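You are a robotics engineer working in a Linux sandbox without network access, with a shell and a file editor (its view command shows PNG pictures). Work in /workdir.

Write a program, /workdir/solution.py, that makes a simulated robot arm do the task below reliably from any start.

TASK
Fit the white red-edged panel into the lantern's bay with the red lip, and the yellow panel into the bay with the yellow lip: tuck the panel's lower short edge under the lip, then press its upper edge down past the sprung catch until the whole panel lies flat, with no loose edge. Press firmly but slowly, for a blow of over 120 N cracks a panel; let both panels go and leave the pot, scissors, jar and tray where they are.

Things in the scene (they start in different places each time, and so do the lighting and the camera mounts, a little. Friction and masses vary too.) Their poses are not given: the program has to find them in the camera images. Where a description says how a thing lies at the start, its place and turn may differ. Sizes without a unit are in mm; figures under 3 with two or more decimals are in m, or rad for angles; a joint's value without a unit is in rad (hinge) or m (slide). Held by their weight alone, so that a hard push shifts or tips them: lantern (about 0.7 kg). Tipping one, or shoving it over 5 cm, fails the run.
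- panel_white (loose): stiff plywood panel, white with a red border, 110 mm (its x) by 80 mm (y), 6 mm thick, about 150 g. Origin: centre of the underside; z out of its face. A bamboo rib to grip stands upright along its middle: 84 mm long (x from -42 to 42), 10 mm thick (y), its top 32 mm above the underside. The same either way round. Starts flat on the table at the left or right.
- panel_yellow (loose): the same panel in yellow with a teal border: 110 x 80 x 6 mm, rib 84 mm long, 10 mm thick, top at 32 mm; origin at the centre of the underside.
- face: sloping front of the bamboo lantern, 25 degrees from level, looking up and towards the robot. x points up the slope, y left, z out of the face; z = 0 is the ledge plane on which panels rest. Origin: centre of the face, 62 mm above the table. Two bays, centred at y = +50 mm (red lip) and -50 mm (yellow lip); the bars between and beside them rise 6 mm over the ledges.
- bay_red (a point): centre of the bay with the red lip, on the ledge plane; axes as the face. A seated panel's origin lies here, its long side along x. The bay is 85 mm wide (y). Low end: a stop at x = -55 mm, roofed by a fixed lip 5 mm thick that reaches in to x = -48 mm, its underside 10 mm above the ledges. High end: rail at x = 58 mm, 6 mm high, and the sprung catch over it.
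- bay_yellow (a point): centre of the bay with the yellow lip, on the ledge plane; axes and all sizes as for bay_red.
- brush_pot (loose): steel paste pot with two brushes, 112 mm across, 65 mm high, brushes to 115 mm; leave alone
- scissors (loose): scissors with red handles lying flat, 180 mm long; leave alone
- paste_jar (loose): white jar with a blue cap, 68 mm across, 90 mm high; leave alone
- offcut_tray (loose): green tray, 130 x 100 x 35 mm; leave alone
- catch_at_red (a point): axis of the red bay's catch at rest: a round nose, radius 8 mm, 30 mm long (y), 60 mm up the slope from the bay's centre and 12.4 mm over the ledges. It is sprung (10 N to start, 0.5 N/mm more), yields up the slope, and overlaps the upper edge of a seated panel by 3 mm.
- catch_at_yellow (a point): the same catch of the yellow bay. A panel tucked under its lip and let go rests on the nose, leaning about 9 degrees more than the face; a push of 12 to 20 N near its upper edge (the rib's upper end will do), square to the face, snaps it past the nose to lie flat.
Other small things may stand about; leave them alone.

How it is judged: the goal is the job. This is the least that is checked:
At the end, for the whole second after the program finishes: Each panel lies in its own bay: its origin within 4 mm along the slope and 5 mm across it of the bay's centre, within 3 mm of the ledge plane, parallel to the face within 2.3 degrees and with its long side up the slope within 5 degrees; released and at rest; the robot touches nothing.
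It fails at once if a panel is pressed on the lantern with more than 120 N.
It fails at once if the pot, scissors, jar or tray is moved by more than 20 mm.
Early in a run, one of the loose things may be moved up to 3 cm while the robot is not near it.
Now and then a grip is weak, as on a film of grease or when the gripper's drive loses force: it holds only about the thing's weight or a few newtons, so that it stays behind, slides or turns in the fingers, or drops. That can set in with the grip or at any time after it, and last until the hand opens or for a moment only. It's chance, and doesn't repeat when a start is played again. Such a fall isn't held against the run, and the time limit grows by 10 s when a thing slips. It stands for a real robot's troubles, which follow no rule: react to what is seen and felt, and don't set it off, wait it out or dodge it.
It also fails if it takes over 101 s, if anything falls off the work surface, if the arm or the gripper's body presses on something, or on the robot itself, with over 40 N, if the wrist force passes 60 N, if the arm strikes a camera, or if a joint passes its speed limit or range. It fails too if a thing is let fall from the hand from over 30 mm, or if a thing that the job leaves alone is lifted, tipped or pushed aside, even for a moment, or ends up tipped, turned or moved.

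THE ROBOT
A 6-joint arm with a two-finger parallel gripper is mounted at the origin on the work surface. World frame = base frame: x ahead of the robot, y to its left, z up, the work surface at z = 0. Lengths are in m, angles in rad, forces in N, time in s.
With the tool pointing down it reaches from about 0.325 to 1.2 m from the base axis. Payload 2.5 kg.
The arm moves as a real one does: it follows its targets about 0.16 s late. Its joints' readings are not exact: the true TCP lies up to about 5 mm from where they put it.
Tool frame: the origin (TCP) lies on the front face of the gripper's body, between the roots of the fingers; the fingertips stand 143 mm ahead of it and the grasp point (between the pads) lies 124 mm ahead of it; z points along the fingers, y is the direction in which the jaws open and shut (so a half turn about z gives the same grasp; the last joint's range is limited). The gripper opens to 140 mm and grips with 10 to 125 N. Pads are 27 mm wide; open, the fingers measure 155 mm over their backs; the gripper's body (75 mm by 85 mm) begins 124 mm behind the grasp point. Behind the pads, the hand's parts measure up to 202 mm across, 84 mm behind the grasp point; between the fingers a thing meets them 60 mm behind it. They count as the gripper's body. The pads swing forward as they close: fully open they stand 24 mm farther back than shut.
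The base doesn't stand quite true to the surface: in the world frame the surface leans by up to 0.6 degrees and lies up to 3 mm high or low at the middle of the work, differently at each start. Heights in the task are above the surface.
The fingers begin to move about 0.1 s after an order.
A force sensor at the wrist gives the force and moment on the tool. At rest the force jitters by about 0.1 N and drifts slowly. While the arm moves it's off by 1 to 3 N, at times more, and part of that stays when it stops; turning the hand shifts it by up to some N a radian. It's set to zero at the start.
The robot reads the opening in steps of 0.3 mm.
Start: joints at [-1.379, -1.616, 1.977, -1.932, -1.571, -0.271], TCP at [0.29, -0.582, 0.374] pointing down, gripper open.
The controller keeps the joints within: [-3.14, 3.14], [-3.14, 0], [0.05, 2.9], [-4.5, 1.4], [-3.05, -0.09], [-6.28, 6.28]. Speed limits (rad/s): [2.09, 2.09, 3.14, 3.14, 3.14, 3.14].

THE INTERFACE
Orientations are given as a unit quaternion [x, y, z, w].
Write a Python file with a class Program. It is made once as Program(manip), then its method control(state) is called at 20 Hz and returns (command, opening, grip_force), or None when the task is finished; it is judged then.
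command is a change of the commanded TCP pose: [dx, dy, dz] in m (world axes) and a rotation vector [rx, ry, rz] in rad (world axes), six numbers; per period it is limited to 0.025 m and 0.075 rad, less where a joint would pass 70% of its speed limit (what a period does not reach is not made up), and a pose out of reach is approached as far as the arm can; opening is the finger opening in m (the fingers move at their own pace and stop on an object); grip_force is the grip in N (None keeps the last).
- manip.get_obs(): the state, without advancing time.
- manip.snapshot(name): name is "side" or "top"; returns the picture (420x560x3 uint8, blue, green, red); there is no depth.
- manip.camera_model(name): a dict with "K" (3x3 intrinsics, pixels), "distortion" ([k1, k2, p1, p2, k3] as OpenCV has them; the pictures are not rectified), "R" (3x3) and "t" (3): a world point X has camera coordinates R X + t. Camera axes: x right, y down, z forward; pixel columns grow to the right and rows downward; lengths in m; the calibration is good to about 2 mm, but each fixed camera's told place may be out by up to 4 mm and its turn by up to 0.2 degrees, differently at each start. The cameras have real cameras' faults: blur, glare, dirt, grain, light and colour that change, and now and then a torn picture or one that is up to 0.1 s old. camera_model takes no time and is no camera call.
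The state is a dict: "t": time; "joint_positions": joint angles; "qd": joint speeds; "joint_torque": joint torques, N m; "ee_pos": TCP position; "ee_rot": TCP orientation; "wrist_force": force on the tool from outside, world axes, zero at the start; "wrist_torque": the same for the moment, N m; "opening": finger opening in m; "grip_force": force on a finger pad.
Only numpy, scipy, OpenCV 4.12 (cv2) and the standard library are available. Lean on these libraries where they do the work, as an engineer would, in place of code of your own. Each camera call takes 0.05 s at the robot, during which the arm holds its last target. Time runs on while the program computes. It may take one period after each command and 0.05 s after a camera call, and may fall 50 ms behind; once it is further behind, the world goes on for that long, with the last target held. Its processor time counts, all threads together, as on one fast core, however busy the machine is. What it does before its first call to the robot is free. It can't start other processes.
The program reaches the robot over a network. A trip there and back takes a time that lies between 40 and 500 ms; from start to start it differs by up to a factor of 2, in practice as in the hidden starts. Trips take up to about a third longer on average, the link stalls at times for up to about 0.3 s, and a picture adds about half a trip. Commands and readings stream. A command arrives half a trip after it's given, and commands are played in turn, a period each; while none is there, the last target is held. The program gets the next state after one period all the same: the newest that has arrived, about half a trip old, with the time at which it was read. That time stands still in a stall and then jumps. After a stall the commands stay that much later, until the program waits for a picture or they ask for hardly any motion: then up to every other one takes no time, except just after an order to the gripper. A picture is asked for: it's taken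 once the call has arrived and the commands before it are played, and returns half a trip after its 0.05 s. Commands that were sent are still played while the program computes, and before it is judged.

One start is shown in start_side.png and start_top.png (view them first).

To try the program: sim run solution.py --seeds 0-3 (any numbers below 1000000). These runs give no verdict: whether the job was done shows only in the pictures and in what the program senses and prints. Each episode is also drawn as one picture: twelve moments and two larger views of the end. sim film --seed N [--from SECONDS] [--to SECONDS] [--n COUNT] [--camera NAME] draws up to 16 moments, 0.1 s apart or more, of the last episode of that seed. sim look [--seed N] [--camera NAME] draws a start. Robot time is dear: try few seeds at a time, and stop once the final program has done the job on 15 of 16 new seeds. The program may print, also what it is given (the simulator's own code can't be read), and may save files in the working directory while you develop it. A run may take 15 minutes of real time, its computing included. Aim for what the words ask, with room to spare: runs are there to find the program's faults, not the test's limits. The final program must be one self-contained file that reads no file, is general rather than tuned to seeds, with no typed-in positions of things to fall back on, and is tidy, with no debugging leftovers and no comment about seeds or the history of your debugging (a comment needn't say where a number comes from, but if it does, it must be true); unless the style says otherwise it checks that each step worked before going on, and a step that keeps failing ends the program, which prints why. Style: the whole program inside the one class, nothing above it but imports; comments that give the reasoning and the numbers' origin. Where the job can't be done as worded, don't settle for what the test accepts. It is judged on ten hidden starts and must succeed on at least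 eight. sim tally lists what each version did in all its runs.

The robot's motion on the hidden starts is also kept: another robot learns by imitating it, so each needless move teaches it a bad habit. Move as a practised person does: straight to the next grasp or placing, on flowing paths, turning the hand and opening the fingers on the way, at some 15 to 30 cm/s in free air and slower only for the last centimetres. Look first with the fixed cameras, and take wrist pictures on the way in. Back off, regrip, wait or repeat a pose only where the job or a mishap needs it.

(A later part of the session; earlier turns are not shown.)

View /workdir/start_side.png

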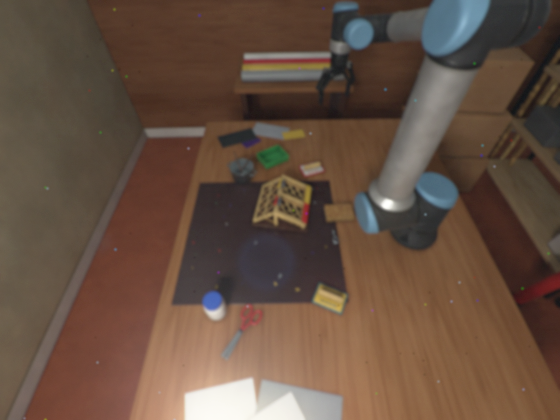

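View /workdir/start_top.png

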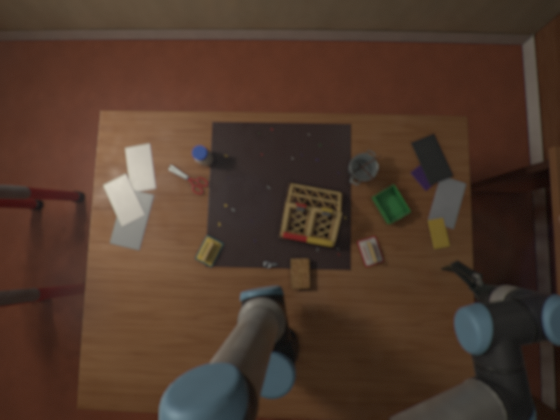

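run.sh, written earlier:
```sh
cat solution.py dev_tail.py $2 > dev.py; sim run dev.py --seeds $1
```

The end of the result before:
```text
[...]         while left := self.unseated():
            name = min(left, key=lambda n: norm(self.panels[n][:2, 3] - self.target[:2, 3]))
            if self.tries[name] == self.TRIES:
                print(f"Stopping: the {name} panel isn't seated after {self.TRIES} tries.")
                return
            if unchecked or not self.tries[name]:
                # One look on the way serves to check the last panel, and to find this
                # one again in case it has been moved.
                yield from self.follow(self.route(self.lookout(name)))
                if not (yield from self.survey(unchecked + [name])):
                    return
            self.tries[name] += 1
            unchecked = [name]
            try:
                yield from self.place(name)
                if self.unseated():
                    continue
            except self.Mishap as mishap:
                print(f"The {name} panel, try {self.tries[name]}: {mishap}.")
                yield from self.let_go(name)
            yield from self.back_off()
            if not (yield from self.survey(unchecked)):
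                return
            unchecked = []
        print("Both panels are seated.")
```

View /workdir/pics/film_40_101.png

View /workdir/pics/film_40_102.png

```bash
cd /workdir && cat run.sh dev_tail.py pl.py rp.py zf.py ed.py; ls logs | tail -30
```

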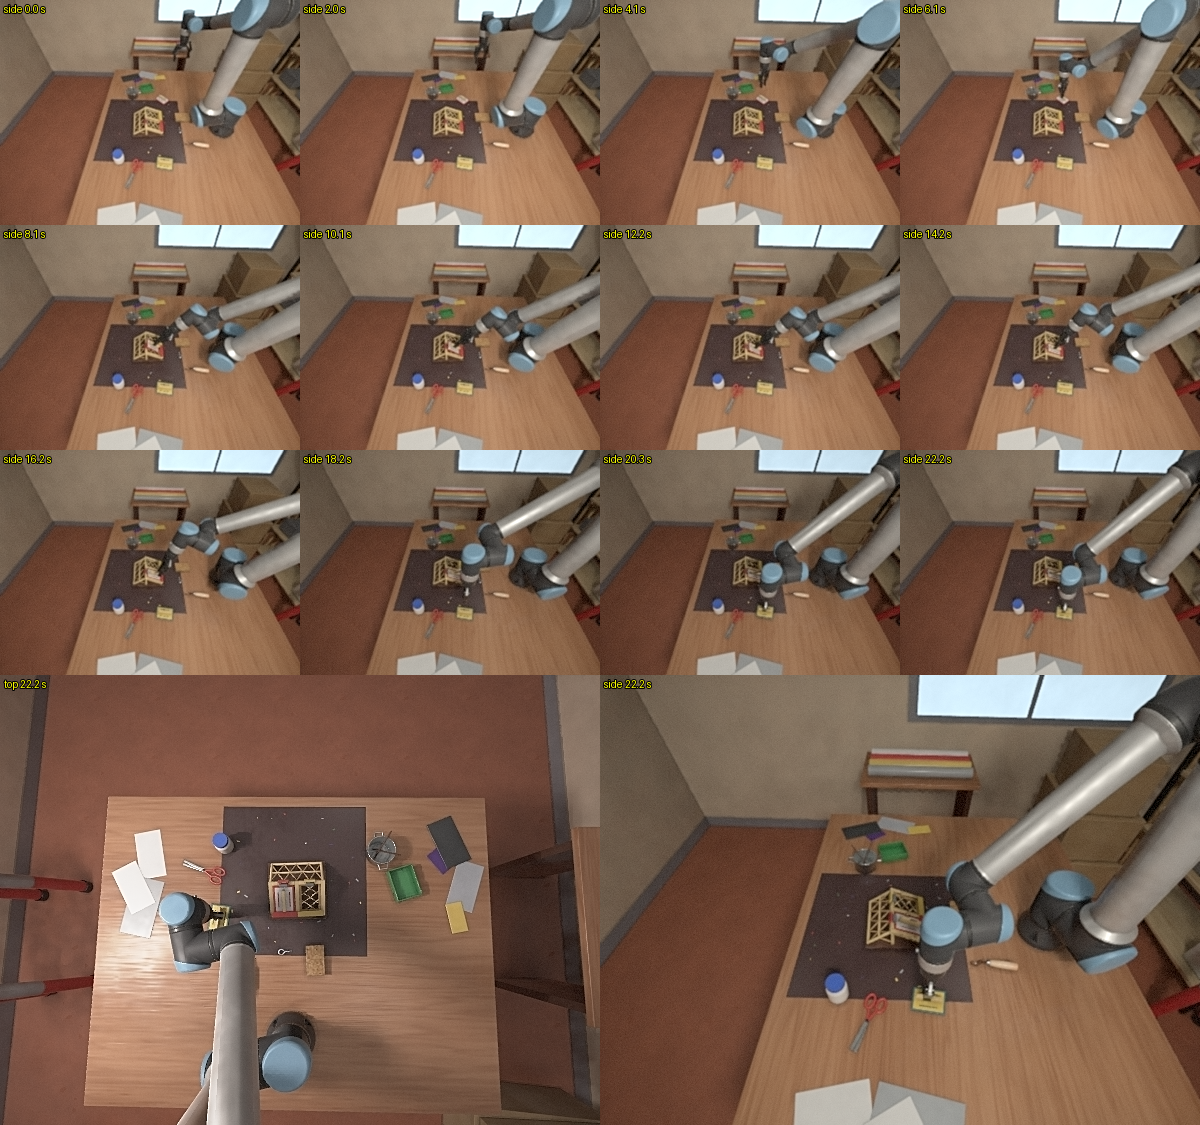

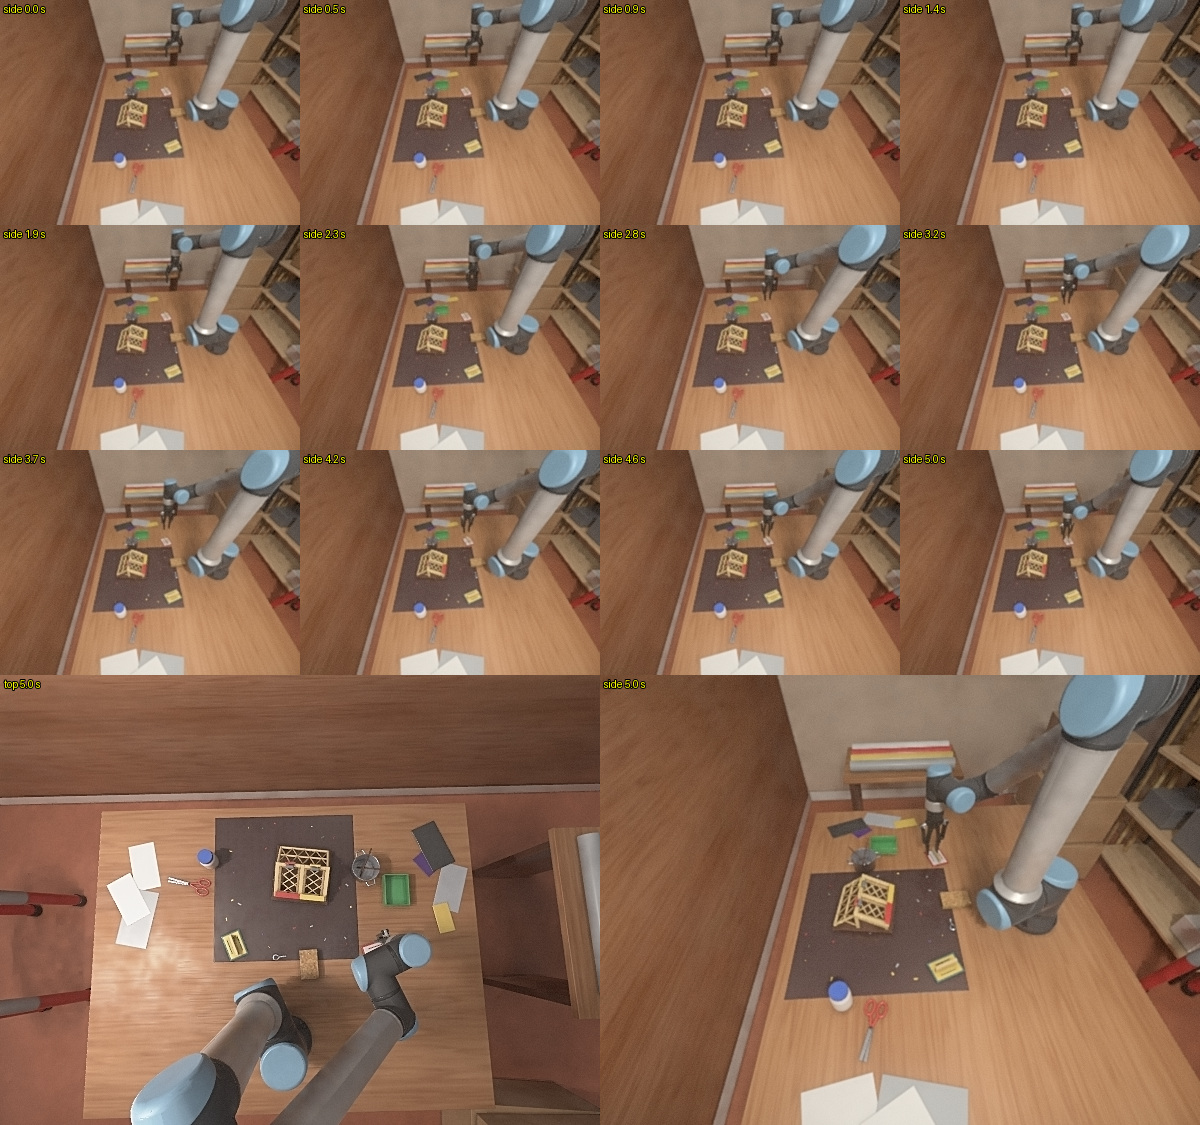

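```text
cat solution.py dev_tail.py $2 > dev.py; sim run dev.py --seeds $1

import pickle,os,time
_P=Program
np.set_printoptions(precision=2,suppress=True,linewidth=200)
class Program(_P):
    def __init__(s,m):
        s.log=[];s.notes=[];s.fn='/workdir/logs/%d.pkl'%time.time_ns();_P.__init__(s,m);s.lk=[]
    def note(s,k,v): s.notes.append((len(s.log),k,v))
    def say(s,*a): print('%.1f'%s.state['t'],*a)
    def control(s,st):
        r=None
        try:
            r=_P.control(s,st);s.log.append((st,s.target,s.opening))
        finally:
            if r is None: s.note('L',s.face);pickle.dump((s.log,s.notes),open(s.fn,'wb'));print(s.fn)
        return r
    def look(s):
        v=_P.look(s);s.note('look',([{**w,'image':np.round(w['image']*255).astype(np.uint8)} for w in v],s.state,dict(s.camera_fix),s.face,dict(s.panels),s.in_hand));return v
    def fit(s,*a):
        r=_P.fit(s,*a);s.lk.append(r[1].round(2).tolist());return r
    def see_lantern(s,v,*a):
        k=s.lk;s.lk=[];r=_P.see_lantern(s,v,*a);s.say('lantern',r,s.parts_of(s.face)[[0,1,3]]*[1e3,1e3,57.3] if r else '',s.lk);s.lk=[];return r
    def see_panel(s,v,n,*a):
        s.lk=[];r=_P.see_panel(s,v,n,*a)
        if r:T=s.panels[n];x=(s.in_bay(n,T) if T[2,3]>.02 else s.parts_of(T))*np.repeat([1e3,57.3],3)
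        s.say('  ',n,x.round(1) if r else 'NOT SEEN',s.lk);return r
    def see_held(s,v,n):
        s.lk=[];G=s.in_hand;s.note('held',n);r=_P.see_held(s,v,n);s.say('held',n,r,(s.parts_of(G@inv(s.in_hand))*np.repeat([1e3,57.3],3)).round(1),s.lk);return r
    def creep(s,p,m,a,b,*c):
        s.note('ph','creep');r=yield from _P.creep(s,p,m,a,b,*c);k=57.3 if a>.1 else 1e3
        s.say('    creep',r[0],'cmd %.1f meas %.1f'%(r[1]*k,m()*k));return r
    def close(s):
        s.note('ph','close');yield from _P.close(s);s.note('ph','closed')
    def release(s):
        s.note('ph','release');yield from _P.release(s)
    def let_go(s,n):
        s.say('let go',s.state['opening'],s.state['grip_force']);s.note('ph','letgo');yield from _P.let_go(s,n)
import pickle,sys,glob,numpy as np
f=sys.argv[1] if sys.argv[1].endswith('pkl') else sorted(glob.glob('logs/*.pkl'))[int(sys.argv[1])]
a,b,n=float(sys.argv[2]),float(sys.argv[3]),int(sys.argv[4])
log,notes=pickle.load(open(f,'rb'));np.set_printoptions(precision=1,suppress=True,linewidth=200)
B=[v for i,k,v in notes if k=='L'][0];ph={i:v if k=='ph' else k for i,k,v in notes}
if len(sys.argv)>5:B=np.eye(4)
for i,(s,T,o) in enumerate(log):
    if not a<s['t']<b:continue
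    if i in ph:print(ph[i])
    if i%n==0:print('%.2f'%s['t'],(s['ee_pos']-B[:3,3])@B[:3,:3]*1e3,(T[:3,3]-s['ee_pos'])@B[:3,:3]*1e3,s['wrist_force']@B[:3,:3],'%.1f %.0f'%(s['opening']*1e3,s['grip_force']))
from u import *
import glob,time
from numpy.linalg import inv
from solution import Program
np.set_printoptions(precision=1,suppress=True,linewidth=200)
K=np.repeat([1e3,57.3],3)
class M:
    def camera_model(s,c):return 0
class Q(Program):
    def fit(s,views,build,*a):
        r=Program.fit(s,views,build,*a);s.l.append(r[1].round(2).tolist());s.last=(views,build(r[0]));return r
def looks(f):
    log,notes=pickle.load(open(f,'rb'))
    for j,(i,k,v) in enumerate(notes):
        if k=='look':
            p=Q(M());p.l=[];V,p.state,p.camera_fix,p.face,p.panels,p.in_hand=v[:6]
            V=[{**w,'image':w['image'].astype(np.float32)/255} for w in V]
            yield p,V,(notes[j+1][2] if j+1<len(notes) and notes[j+1][1]=='held' else None)
def pic(p):
    V,(sc,fo)=p.last;o=[]
    for v in V:
        x,y,w,h=W=p.window_round(v,*fo,10);a=v['image'][y:y+h,x:x+w];d=(p.draw(v,sc,W)@p.palette)**(1/2.2)
        o+=[cv2.resize(z,(230,230),interpolation=cv2.INTER_CUBIC) for z in(a/max(.5,a.max()),d)]
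    return np.hstack(o)
def save(ims):
    while len(ims)%2:ims.append(ims[0]*0)
    cv2.imwrite('/tmp/a.png',(np.clip(np.vstack([np.hstack(ims[i:i+2]) for i in range(0,len(ims),2)]),0,1)*255).astype(np.uint8))
import cv2,numpy as np,subprocess,sys
s=sys.argv[1];ts=sys.argv[2].split(',');cx=[int(v) for v in sys.argv[3].split(',')] if len(sys.argv)>3 else [300,225,280,255]
o=[]
for t in ts:
  r=[]
  for c,(x,y) in(('top',cx[:2]),('side',cx[2:])):
    f=subprocess.check_output(f'sim film --seed {s} --from {t} --to {float(t)+.05} --n 1 --camera {c}',shell=True,text=True).split()[-1]
    a=cv2.imread(f);b=cv2.resize(a[y-60:y+60,x-70:x+70],None,fx=3.3,fy=3.3,interpolation=cv2.INTER_LANCZOS4);cv2.putText(b,t,(5,20),0,.7,(255,255,255),2);r.append(b)
  o.append(np.vstack(r))
while len(o)%4:o.append(o[0]*0)
cv2.imwrite('/tmp/a.png',np.vstack([np.hstack(o[i:i+4]) for i in range(0,len(o),4)]))
def edit(*pairs,f='solution.py'):
    s=open(f).read()
    for p in pairs:
        if len(p)==2:
            assert s.count(p[0])==1,(s.count(p[0]),p[0]);s=s.replace(*p)
        else:
            a=s.index(p[0]);b=s.index(p[1],a);s=s[:a]+p[2]+s[b:]
    open(f,'w').write(s)
1799216692965403475.pkl
1799216692976458967.pkl
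1799216692980603482.pkl
1799217384077018278.pkl
1799217555067940416.pkl
1799217555125164639.pkl
1799217555200675775.pkl
1799217555334476530.pkl
1799217764207541610.pkl
1799217875266841930.pkl
1799218112227677955.pkl
1799218112230634689.pkl
1799218555017652247.pkl
1799218555023477660.pkl
1799218821820950140.pkl
1799218821827008833.pkl
1799218997742058766.pkl
1799218997742397961.pkl
1799218997828596449.pkl
1799218997875425772.pkl
```

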